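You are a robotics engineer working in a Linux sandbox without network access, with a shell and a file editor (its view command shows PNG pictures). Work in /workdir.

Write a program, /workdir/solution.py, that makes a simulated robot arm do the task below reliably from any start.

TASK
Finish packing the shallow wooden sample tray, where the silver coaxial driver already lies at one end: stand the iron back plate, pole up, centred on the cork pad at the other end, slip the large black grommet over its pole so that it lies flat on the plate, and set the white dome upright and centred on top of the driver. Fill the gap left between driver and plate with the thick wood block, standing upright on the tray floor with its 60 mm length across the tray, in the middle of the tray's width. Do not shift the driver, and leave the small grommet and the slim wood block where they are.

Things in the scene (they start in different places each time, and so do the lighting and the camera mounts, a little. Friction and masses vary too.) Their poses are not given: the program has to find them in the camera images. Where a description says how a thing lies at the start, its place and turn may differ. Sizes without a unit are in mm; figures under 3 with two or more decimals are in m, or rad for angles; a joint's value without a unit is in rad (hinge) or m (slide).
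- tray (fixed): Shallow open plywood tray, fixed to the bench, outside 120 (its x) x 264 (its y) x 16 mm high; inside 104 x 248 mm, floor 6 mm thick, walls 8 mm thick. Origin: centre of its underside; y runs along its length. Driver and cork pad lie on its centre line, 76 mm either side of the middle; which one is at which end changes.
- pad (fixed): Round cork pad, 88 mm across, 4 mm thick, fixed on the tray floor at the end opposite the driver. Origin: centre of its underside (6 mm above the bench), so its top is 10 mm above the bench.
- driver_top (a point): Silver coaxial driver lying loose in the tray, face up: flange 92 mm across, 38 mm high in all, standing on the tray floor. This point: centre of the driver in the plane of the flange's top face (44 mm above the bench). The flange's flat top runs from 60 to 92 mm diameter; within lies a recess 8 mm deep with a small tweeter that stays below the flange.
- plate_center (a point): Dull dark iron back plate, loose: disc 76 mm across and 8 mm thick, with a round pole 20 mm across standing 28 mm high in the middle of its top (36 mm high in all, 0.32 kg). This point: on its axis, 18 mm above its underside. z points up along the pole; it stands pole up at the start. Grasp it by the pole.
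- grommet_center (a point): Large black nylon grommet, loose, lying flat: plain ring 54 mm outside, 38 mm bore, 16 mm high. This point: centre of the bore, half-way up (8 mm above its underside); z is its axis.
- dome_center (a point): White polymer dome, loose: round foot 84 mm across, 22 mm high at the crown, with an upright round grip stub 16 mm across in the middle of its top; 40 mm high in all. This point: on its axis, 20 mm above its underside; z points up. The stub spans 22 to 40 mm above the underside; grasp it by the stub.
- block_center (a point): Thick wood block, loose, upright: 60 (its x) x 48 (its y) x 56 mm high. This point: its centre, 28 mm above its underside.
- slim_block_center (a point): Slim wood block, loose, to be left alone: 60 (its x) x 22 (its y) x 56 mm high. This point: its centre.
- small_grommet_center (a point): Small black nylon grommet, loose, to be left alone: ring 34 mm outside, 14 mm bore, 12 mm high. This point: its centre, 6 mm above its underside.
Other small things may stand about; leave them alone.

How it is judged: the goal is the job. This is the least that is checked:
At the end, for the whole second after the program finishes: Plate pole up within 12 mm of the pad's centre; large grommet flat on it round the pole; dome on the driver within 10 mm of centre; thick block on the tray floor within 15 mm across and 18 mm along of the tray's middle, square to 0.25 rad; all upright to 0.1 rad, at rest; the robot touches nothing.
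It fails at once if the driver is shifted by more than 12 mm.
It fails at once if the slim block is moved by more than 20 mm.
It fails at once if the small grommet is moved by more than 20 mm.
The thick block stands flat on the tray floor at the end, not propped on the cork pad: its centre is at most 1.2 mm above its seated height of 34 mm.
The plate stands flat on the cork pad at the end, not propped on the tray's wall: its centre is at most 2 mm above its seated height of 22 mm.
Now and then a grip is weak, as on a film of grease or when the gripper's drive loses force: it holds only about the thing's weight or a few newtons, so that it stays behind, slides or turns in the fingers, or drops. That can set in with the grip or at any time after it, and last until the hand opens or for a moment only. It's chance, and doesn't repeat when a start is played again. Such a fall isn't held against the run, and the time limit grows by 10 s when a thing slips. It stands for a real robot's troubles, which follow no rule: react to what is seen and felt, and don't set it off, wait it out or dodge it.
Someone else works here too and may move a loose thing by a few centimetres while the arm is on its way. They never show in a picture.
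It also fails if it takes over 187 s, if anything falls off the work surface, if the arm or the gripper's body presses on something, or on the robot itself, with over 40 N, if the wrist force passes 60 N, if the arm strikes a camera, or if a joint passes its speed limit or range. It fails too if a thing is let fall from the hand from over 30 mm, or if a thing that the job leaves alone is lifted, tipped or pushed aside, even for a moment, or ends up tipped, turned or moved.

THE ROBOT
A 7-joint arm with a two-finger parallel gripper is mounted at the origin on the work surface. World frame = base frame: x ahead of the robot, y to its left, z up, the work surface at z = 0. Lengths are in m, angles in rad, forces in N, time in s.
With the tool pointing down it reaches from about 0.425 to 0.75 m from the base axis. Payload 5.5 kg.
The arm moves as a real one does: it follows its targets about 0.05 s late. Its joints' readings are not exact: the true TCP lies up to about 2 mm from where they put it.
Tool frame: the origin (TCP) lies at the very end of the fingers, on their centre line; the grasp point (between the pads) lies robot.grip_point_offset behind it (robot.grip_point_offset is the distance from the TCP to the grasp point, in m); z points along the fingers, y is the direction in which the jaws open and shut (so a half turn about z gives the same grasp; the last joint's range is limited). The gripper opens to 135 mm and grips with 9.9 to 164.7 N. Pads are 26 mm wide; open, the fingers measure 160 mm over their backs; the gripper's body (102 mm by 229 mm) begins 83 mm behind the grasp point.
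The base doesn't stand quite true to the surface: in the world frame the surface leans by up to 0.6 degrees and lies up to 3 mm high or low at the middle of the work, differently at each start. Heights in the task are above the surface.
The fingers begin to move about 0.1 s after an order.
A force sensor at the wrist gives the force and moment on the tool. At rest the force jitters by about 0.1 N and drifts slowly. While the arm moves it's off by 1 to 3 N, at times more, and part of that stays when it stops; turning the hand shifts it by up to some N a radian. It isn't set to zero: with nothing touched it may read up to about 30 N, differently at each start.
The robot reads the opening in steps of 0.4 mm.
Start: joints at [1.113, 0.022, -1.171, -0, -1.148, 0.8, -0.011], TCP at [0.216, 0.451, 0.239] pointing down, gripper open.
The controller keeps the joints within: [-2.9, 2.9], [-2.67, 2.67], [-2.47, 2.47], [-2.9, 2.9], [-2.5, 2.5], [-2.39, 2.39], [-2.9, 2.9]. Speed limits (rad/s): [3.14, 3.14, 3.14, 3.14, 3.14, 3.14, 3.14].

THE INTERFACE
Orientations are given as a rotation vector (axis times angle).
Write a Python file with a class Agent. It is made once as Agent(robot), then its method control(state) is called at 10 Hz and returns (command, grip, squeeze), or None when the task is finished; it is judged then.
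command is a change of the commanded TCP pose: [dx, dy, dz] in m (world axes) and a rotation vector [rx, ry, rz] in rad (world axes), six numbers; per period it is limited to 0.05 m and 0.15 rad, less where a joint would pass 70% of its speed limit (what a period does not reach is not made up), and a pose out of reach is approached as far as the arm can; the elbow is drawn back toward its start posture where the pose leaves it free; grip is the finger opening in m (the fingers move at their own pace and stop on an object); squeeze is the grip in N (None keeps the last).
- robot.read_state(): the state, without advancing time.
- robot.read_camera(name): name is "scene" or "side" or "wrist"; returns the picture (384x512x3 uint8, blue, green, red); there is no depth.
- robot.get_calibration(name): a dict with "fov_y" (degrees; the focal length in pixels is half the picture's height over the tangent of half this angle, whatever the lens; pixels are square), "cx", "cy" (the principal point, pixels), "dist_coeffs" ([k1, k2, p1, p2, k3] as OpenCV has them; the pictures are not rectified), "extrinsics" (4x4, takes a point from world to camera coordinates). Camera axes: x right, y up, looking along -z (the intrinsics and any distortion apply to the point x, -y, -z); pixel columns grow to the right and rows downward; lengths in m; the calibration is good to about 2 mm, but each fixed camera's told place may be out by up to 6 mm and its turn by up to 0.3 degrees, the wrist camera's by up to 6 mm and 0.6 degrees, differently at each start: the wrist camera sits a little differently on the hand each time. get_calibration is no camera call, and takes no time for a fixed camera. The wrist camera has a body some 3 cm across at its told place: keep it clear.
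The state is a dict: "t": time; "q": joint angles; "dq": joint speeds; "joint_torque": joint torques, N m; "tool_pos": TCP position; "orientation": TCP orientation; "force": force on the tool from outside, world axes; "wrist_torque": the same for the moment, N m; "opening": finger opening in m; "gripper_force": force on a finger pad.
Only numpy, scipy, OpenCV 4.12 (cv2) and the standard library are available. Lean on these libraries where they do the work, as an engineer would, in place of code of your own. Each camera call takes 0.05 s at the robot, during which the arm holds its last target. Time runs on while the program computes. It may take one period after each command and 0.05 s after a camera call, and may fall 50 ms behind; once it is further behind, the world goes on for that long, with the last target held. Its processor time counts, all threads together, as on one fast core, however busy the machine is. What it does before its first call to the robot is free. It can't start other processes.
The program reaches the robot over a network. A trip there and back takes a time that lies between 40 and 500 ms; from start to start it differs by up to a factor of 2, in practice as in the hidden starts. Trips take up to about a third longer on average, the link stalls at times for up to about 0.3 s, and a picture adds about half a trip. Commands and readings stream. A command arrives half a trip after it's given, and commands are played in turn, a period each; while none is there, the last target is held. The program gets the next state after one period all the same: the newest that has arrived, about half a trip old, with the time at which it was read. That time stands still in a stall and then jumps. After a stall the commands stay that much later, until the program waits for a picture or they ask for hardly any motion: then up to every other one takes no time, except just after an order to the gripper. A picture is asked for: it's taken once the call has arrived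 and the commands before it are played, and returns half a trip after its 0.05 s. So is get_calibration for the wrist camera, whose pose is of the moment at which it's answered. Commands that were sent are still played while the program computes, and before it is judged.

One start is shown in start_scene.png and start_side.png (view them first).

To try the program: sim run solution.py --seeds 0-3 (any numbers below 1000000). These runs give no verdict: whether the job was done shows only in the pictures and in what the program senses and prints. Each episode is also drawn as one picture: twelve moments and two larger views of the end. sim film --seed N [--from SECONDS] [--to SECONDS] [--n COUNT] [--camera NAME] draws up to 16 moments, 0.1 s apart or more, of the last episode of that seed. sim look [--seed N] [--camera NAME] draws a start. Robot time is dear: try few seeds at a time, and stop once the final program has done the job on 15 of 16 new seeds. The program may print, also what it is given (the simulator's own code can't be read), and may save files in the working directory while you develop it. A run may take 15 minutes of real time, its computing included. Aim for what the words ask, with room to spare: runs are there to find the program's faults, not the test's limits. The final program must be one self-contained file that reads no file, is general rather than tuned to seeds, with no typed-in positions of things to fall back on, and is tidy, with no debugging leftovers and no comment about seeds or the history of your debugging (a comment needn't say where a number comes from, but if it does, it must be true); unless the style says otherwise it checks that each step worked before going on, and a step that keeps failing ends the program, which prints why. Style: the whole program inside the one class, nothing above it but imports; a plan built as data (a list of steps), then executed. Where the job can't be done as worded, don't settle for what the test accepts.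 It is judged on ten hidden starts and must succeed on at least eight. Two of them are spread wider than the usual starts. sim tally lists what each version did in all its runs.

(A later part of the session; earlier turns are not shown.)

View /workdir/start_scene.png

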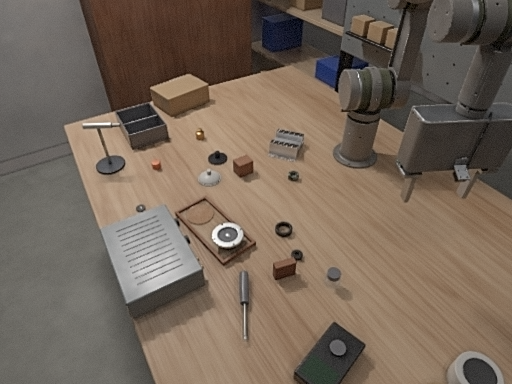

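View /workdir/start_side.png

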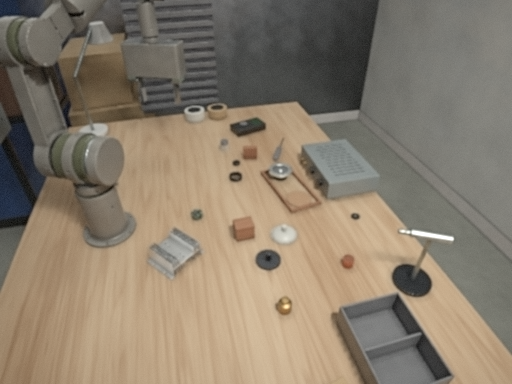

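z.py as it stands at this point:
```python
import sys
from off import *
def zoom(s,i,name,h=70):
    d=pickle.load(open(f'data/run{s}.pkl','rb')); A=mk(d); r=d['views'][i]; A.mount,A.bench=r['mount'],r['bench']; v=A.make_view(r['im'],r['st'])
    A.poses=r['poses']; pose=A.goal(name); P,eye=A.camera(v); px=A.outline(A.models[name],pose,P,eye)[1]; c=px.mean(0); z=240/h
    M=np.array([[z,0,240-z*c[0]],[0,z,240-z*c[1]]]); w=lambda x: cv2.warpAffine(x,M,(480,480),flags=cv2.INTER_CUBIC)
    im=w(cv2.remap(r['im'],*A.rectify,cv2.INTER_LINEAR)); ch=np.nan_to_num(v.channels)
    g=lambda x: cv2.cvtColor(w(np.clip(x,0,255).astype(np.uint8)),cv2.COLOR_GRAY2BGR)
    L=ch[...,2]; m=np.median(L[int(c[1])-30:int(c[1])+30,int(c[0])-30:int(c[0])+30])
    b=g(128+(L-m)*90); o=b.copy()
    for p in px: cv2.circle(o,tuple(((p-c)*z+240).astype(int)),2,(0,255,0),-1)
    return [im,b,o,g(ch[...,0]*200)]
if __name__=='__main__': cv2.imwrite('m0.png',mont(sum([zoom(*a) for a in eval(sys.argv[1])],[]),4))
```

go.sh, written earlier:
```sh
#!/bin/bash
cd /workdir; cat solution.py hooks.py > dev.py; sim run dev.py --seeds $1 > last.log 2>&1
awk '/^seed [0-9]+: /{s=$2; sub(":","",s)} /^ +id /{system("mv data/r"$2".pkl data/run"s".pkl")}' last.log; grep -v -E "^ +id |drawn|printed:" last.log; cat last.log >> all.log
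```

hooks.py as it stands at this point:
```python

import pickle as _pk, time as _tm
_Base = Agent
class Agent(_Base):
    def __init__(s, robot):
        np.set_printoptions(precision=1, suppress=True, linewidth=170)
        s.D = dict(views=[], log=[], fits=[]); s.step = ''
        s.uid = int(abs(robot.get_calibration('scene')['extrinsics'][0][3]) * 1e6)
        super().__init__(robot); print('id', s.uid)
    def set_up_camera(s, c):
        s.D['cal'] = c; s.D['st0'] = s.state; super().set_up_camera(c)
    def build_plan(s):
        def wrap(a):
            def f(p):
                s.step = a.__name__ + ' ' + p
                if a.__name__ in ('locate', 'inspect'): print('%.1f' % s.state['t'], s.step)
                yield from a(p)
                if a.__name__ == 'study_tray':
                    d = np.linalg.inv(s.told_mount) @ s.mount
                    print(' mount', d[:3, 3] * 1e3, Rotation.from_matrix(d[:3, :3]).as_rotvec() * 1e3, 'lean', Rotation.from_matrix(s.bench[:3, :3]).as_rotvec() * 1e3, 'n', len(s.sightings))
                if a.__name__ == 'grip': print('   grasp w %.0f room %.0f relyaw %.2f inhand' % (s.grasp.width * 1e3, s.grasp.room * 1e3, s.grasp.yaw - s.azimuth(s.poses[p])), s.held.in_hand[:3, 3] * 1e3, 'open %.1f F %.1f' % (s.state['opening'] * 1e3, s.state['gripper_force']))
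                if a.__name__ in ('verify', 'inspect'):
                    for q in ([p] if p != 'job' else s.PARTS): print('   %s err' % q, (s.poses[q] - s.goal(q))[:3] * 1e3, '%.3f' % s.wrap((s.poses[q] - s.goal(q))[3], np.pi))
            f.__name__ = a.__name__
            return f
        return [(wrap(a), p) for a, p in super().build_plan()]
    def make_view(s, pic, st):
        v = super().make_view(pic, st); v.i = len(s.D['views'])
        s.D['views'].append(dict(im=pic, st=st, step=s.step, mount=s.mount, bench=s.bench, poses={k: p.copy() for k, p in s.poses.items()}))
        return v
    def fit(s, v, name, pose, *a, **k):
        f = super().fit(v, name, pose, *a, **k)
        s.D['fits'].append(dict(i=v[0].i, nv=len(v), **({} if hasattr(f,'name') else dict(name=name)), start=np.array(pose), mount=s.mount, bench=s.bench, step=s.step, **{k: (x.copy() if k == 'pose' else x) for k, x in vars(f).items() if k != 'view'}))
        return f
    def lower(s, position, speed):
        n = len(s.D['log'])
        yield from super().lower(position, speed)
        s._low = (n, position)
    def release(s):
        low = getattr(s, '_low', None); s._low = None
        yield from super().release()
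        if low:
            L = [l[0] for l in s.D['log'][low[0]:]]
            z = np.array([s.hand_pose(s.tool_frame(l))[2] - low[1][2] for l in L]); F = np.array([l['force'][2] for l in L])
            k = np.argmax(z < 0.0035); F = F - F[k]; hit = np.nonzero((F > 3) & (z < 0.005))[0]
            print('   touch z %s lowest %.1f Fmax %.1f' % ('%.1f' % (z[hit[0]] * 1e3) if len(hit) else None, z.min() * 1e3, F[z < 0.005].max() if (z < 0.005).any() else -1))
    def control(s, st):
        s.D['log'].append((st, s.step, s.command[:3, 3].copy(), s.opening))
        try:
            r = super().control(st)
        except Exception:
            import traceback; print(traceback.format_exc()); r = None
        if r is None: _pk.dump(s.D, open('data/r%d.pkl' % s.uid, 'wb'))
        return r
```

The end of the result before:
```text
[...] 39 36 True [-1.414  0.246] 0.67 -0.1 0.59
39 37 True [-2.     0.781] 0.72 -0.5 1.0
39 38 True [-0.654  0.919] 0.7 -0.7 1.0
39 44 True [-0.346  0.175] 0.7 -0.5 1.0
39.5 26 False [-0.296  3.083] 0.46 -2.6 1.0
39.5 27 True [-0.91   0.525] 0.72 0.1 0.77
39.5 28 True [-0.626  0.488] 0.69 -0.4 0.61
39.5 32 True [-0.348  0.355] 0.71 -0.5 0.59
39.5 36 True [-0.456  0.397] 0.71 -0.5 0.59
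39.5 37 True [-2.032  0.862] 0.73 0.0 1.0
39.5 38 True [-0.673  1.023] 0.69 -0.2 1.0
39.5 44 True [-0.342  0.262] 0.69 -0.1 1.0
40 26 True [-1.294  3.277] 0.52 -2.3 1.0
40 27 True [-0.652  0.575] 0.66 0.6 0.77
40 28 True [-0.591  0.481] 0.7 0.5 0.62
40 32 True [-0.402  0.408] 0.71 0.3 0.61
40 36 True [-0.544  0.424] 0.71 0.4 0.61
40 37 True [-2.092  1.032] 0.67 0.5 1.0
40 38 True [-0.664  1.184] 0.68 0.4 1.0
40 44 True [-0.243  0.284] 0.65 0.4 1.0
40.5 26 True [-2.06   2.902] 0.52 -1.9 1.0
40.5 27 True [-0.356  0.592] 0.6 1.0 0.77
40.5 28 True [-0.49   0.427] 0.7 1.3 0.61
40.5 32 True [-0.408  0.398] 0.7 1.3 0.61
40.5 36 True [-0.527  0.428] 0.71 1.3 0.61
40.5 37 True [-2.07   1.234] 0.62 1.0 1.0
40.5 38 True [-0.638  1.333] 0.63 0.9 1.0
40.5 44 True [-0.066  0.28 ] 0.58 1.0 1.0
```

```bash
cd /workdir; python3 - <<'E'
s=open('hooks.py').read()
s=s.replace('''    def make_view(s, pic, st):
''','''    def settle(s):
        s._pre = s.state
        yield from super().settle()
    def make_view(s, pic, st):
        dd = np.linalg.norm(s._pre['tool_pos'] - st['tool_pos']) * 1e3; dq = abs(s._pre['dq']).max()
        if dd > 0.5 or dq > 0.03: print('   unsettled', len(s.D['views']), s.step, '%.1f mm dq %.3f dt %.2f' % (dd, dq, st['t'] - s._pre['t']))
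''')
open('hooks.py','w').write(s)
E
./go.sh 2-4
```

```text
seed 2: ran (126.83 s, 1.57 s of it while the program computed)
  peaks (forces smoothed over 0.04 s; joint_speed as a share of its limit): {'wrist_N': 15.33, 'joint_speed': 0.65}; upsets: ['plate was moved 19 mm at 18.7 s']
     mount [-1.2 -2.1 -1.7] [ 2.4 -3.2 -1.5] lean [ 0.4 -0.   0. ] n 24
    17.2 locate plate
       grasp w 20 room 38 relyaw 0.00 inhand [ -0.2   0.1 -14.3] open 19.6 F 14.0
       touch z -1.5 lowest -1.5 Fmax 3.7
       plate err [-1.6  0.3  0. ] 0.000
    37.0 locate grommet
       grasp w 54 room 33 relyaw 0.00 inhand [-0.3  0.  -5.8] open 54.3 F 14.0
       touch z None lowest -1.5 Fmax 1.2
    54.2 s: verify (grommet) failed: the grommet is not seen in its place
    54.2 locate grommet
    57.4 s: locate (grommet) failed: there is no room for the fingers round the grommet
    57.4 locate grommet
    62.1 s: locate (grommet) failed: there is no room for the fingers round the grommet
    62.1 locate grommet
    63.7 locate block
       grasp w 60 room 70 relyaw -0.76 inhand [  0.5  -0.6 -31.5] open 60.3 F 13.9
       touch z 1.4 lowest -0.4 Fmax 16.1
       block err [ 0.7 -0.1  0. ] 0.010
    82.9 locate dome
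       grasp w 16 room 57 relyaw 0.00 inhand [ -0.    0.3 -26. ] open 15.5 F 14.0
       touch z None lowest -1.7 Fmax 2.4
       dome err [-0.2  0.6  0. ] 0.000
    100.3 inspect job
    101.8 s: inspect (grommet) failed: the grommet is not seen in its place
    101.8 locate grommet
       grasp w 54 room 47 relyaw -0.20 inhand [-0.5 -0.  -5.8] open 53.2 F 14.0
       touch z 2.9 lowest 0.7 Fmax 10.5
       grommet err [2.2 0.  0. ] 0.000
    123.8 inspect job
       plate err [-2.1  0.6  0. ] 0.000
       grommet err [1.9 1.  0. ] 0.000
       block err [3.5 0.9 0. ] 0.013
       dome err [-0.1  0.4  0. ] 0.000
    Tray packed and checked after 125.3 s.
seed 3: ran (83.66 s, 1.88 s of it while the program computed)
  peaks (forces smoothed over 0.04 s; joint_speed as a share of its limit): {'wrist_N': 15.11, 'joint_speed': 0.47}; upsets: ['plate was moved 25 mm at 19.5 s']
     mount [-0.8  1.6  2.8] [5.  2.4 8.4] lean [5.2 1.5 0. ] n 24
    18.0 locate plate
       grasp w 20 room 88 relyaw 0.00 inhand [  0.1  -0.2 -14.5] open 19.6 F 14.0
       touch z 0.8 lowest -0.8 Fmax 17.6
       plate err [ 1.6 -0.1  0. ] 0.000
    38.1 locate grommet
       unsettled 13 locate grommet 0.5 mm dq 0.033 dt 0.08
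       grasp w 54 room 78 relyaw 0.00 inhand [-0.2 -0.  -5.9] open 53.9 F 14.0
       touch z None lowest -1.5 Fmax 0.7
    59.9 s: verify (grommet) failed: the grommet is not seen in its place
    59.9 locate grommet
       unsettled 19 locate grommet 0.6 mm dq 0.026 dt 0.09
    63.4 s: locate (grommet) failed: there is no room for the fingers round the grommet
    63.4 locate grommet
    68.1 s: locate (grommet) failed: there is no room for the fingers round the grommet
    68.1 locate grommet
    72.4 s: locate (grommet) failed: there is no room for the fingers round the grommet
    72.4 locate grommet
    77.2 s: locate (grommet) failed: there is no room for the fingers round the grommet
    77.2 locate grommet
    82.0 s: locate (grommet) failed: there is no room for the fingers round the grommet
    Giving up: grommet failed 6 times, last because there is no room for the fingers round the grommet.
seed 4: ran (79.62 s, 1.71 s of it while the program computed)
  peaks (forces smoothed over 0.04 s; joint_speed as a share of its limit): {'wrist_N': 14.32, 'joint_speed': 0.47}
     mount [ 0.1  2.9 -2.3] [ 3.  -2.  10.6] lean [-0.2  4.7  0. ] n 29
    17.1 locate plate
       grasp w 20 room 62 relyaw 0.00 inhand [ -0.7  -0.4 -14.4] open 19.6 F 14.0
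       touch z 0.2 lowest -1.3 Fmax 17.3
       plate err [0.4 0.6 0. ] 0.000
    36.9 locate grommet
       grasp w 54 room 56 relyaw 0.00 inhand [ 0.  -0.1 -4.1] open 52.4 F 14.0
       touch z None lowest -3.3 Fmax 1.2
    55.4 s: verify (grommet) failed: the grommet is not seen in its place
    55.4 locate grommet
       unsettled 18 locate grommet 1.4 mm dq 0.011 dt 0.70
    59.2 s: locate (grommet) failed: there is no room for the fingers round the grommet
    59.2 locate grommet
    63.5 s: locate (grommet) failed: there is no room for the fingers round the grommet
    63.5 locate grommet
    67.8 s: locate (grommet) failed: there is no room for the fingers round the grommet
    67.8 locate grommet
    72.9 s: locate (grommet) failed: there is no room for the fingers round the grommet
    72.9 locate grommet
       unsettled 27 locate grommet 0.6 mm dq 0.024 dt 0.08
    78.1 s: locate (grommet) failed: there is no room for the fingers round the grommet
    Giving up: grommet failed 6 times, last because there is no room for the fingers round the grommet.
3 run
```

```bash
cd /workdir; python3 z.py "[(2,17,'grommet'),(3,17,'grommet'),(4,17,'grommet'),(4,19,'grommet')]"; cp m0.png m1.png; python3 - <<'E'
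import pickle,numpy as np
np.set_printoptions(precision=3,suppress=True,linewidth=170)
for s in (2,3,4):
  d=pickle.load(open(f'data/run{s}.pkl','rb'))
  for f in d['fits']:
    if f['i'] in (17,18) or (s==2 and f['step']=='inspect job'):
      if 'pose' in f and (f['nv']==1 or f['good']): print(s,f['i'],f['nv'],f['name'],f['good'],f['pose']-f['start'],f['pose'][2].round(3),*['%s %.2f'%(k,f[k]) for k in ('score','seen','swell','grey','light')])
E
python3 show.py 2 "range(12,40)"
```

View /workdir/m1.png

```text
2 17 1 plate False [-0.    -0.002  0.     0.     0.     0.   ] 0.01 score 0.23 seen 1.00 swell -3.64 grey 0.07 light -0.55
2 17 1 packed grommet False [-0.005 -0.003  0.     0.     0.     0.   ] 0.018 score 0.51 seen 1.00 swell -2.86 grey 0.73 light -1.81
2 18 1 plate False [-0.    -0.003  0.     0.     0.     0.   ] 0.01 score 0.22 seen 1.00 swell -3.73 grey 0.08 light -0.48
2 18 1 packed grommet False [-0.006 -0.003  0.     0.     0.     0.   ] 0.018 score 0.47 seen 1.00 swell -3.21 grey 0.71 light -1.79
2 18 2 grommet True [ 0.     0.002  0.     0.     0.064 -0.002] 0.003 score 0.79 seen 1.00 swell -0.57 grey 0.82 light -1.63
2 18 2 grommet True [ 0.004  0.002 -0.014  0.     0.064  0.002] 0.003 score 0.78 seen 1.00 swell -0.52 grey 0.82 light -1.62
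2 18 2 grommet True [ 0.008  0.006 -0.028  0.     0.065  0.   ] 0.003 score 0.78 seen 1.00 swell -0.55 grey 0.82 light -1.62
2 18 2 grommet True [ 0.012  0.006 -0.042  0.     0.064 -0.003] 0.003 score 0.78 seen 1.00 swell -0.54 grey 0.82 light -1.62
2 33 1 driver False [ 0. -0.  0.  0.  0.  0.] 0.006 score 0.44 seen 1.00 swell -0.42 grey 0.76 light 0.13
2 33 1 plate True [-0.002  0.001  0.     0.     0.     0.   ] 0.01 score 0.97 seen 1.00 swell -0.55 grey 1.02 light -2.06
2 33 1 plate True [-0.  0.  0.  0.  0.  0.] 0.01 score 0.97 seen 1.00 swell -0.55 grey 1.02 light -2.06
2 33 1 driver False [ 0. -0.  0.  0.  0.  0.] 0.006 score 0.44 seen 1.00 swell -0.42 grey 0.76 light 0.13
2 33 1 packed grommet False [ 0.004 -0.004  0.     0.     0.     0.   ] 0.018 score 0.50 seen 1.00 swell -0.16 grey 1.02 light -2.24
2 40 1 driver False [-0. -0.  0.  0.  0.  0.] 0.006 score 0.45 seen 1.00 swell -0.42 grey 0.76 light 0.12
2 40 1 plate True [-0.002  0.001  0.     0.     0.     0.   ] 0.01 score 0.96 seen 1.00 swell -0.56 grey 0.98 light -2.16
2 40 1 plate True [ 0. -0.  0.  0.  0.  0.] 0.01 score 0.96 seen 1.00 swell -0.56 grey 0.98 light -2.16
2 40 1 driver False [-0. -0.  0.  0.  0.  0.] 0.006 score 0.45 seen 1.00 swell -0.42 grey 0.76 light 0.12
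2 40 1 packed grommet True [0.002 0.001 0.    0.    0.    0.   ] 0.018 score 0.82 seen 1.00 swell -0.03 grey 0.85 light -1.80
2 40 1 plate True [ 0. -0.  0.  0.  0.  0.] 0.01 score 0.96 seen 1.00 swell -0.56 grey 0.98 light -2.16
2 40 1 driver False [-0. -0.  0.  0.  0.  0.] 0.006 score 0.45 seen 1.00 swell -0.42 grey 0.76 light 0.12
2 40 1 block True [0.004 0.001 0.    0.013 0.    0.   ] 0.006 score 0.74 seen 1.00 swell 0.15 grey -0.28 light -0.64
2 40 1 plate True [ 0. -0.  0.  0.  0.  0.] 0.01 score 0.96 seen 1.00 swell -0.56 grey 0.98 light -2.16
2 40 1 driver False [-0. -0.  0.  0.  0.  0.] 0.006 score 0.45 seen 1.00 swell -0.42 grey 0.76 light 0.12
2 40 1 packed dome True [-0.  0.  0.  0.  0.  0.] 0.044 score 0.55 seen 1.00 swell 0.12 grey 0.78 light 0.22
3 17 1 plate False [-0.011 -0.008  0.     0.     0.     0.   ] 0.01 score 0.10 seen 1.00 swell -13.75 grey 0.08 light -0.11
3 17 1 packed grommet False [-0.007  0.003  0.     0.     0.     0.   ] 0.018 score 0.39 seen 1.00 swell -4.50 grey 0.67 light -2.07
3 18 1 plate False [-0.001  0.011  0.     0.     0.     0.   ] 0.01 score 0.32 seen 1.00 swell -0.70 grey 0.08 light 0.05
3 18 1 packed grommet False [0.001 0.003 0.    0.    0.    0.   ] 0.018 score 0.49 seen 1.00 swell -2.25 grey 0.57 light -1.11
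3 18 2 grommet True [ 0.    -0.001 -0.003  0.     0.035  0.062] -0.0 score 0.78 seen 1.00 swell -0.34 grey 0.83 light -2.11
3 18 2 grommet True [ 0.004 -0.001 -0.017  0.     0.034  0.061] -0.0 score 0.77 seen 1.00 swell -0.34 grey 0.83 light -2.11
3 18 2 grommet True [ 0.008 -0.004 -0.031  0.     0.034  0.064] -0.0 score 0.78 seen 1.00 swell -0.36 grey 0.83 light -2.11
3 18 2 grommet True [ 0.012 -0.008 -0.045  0.     0.035  0.068] -0.0 score 0.77 seen 1.00 swell -0.33 grey 0.83 light -2.11
4 17 1 plate False [-0.004  0.007  0.     0.     0.     0.   ] 0.01 score 0.30 seen 1.00 swell -3.03 grey 0.14 light -0.87
4 17 1 packed grommet False [-0. -0.  0.  0.  0.  0.] 0.018 score 0.46 seen 1.00 swell -2.12 grey 0.52 light -1.97
4 18 1 plate False [-0.008  0.008  0.     0.     0.     0.   ] 0.01 score 0.26 seen 1.00 swell 0.32 grey 0.14 light -0.64
4 18 1 packed grommet False [-0.003 -0.     0.     0.     0.     0.   ] 0.018 score 0.62 seen 1.00 swell -2.59 grey 0.61 light -2.17
4 18 2 grommet True [-0.002 -0.001 -0.001  0.     0.048  0.039] 0.002 score 0.82 seen 1.00 swell -0.60 grey 0.71 light -2.24
4 18 2 grommet True [ 0.002  0.003 -0.015  0.     0.039  0.046] 0.002 score 0.82 seen 1.00 swell -0.60 grey 0.71 light -2.24
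4 18 2 grommet True [ 0.006  0.003 -0.029  0.     0.048  0.04 ] 0.002 score 0.82 seen 1.00 swell -0.60 grey 0.71 light -2.24
4 18 2 grommet True [ 0.01   0.007 -0.043  0.     0.048  0.039] 0.002 score 0.82 seen 1.00 swell -0.60 grey 0.71 light -2.24
4 18 2 grommet True [ 0.018  0.007 -0.057  0.     0.065  0.013] 0.002 score 0.83 seen 1.00 swell -0.55 grey 0.71 light -2.23
```

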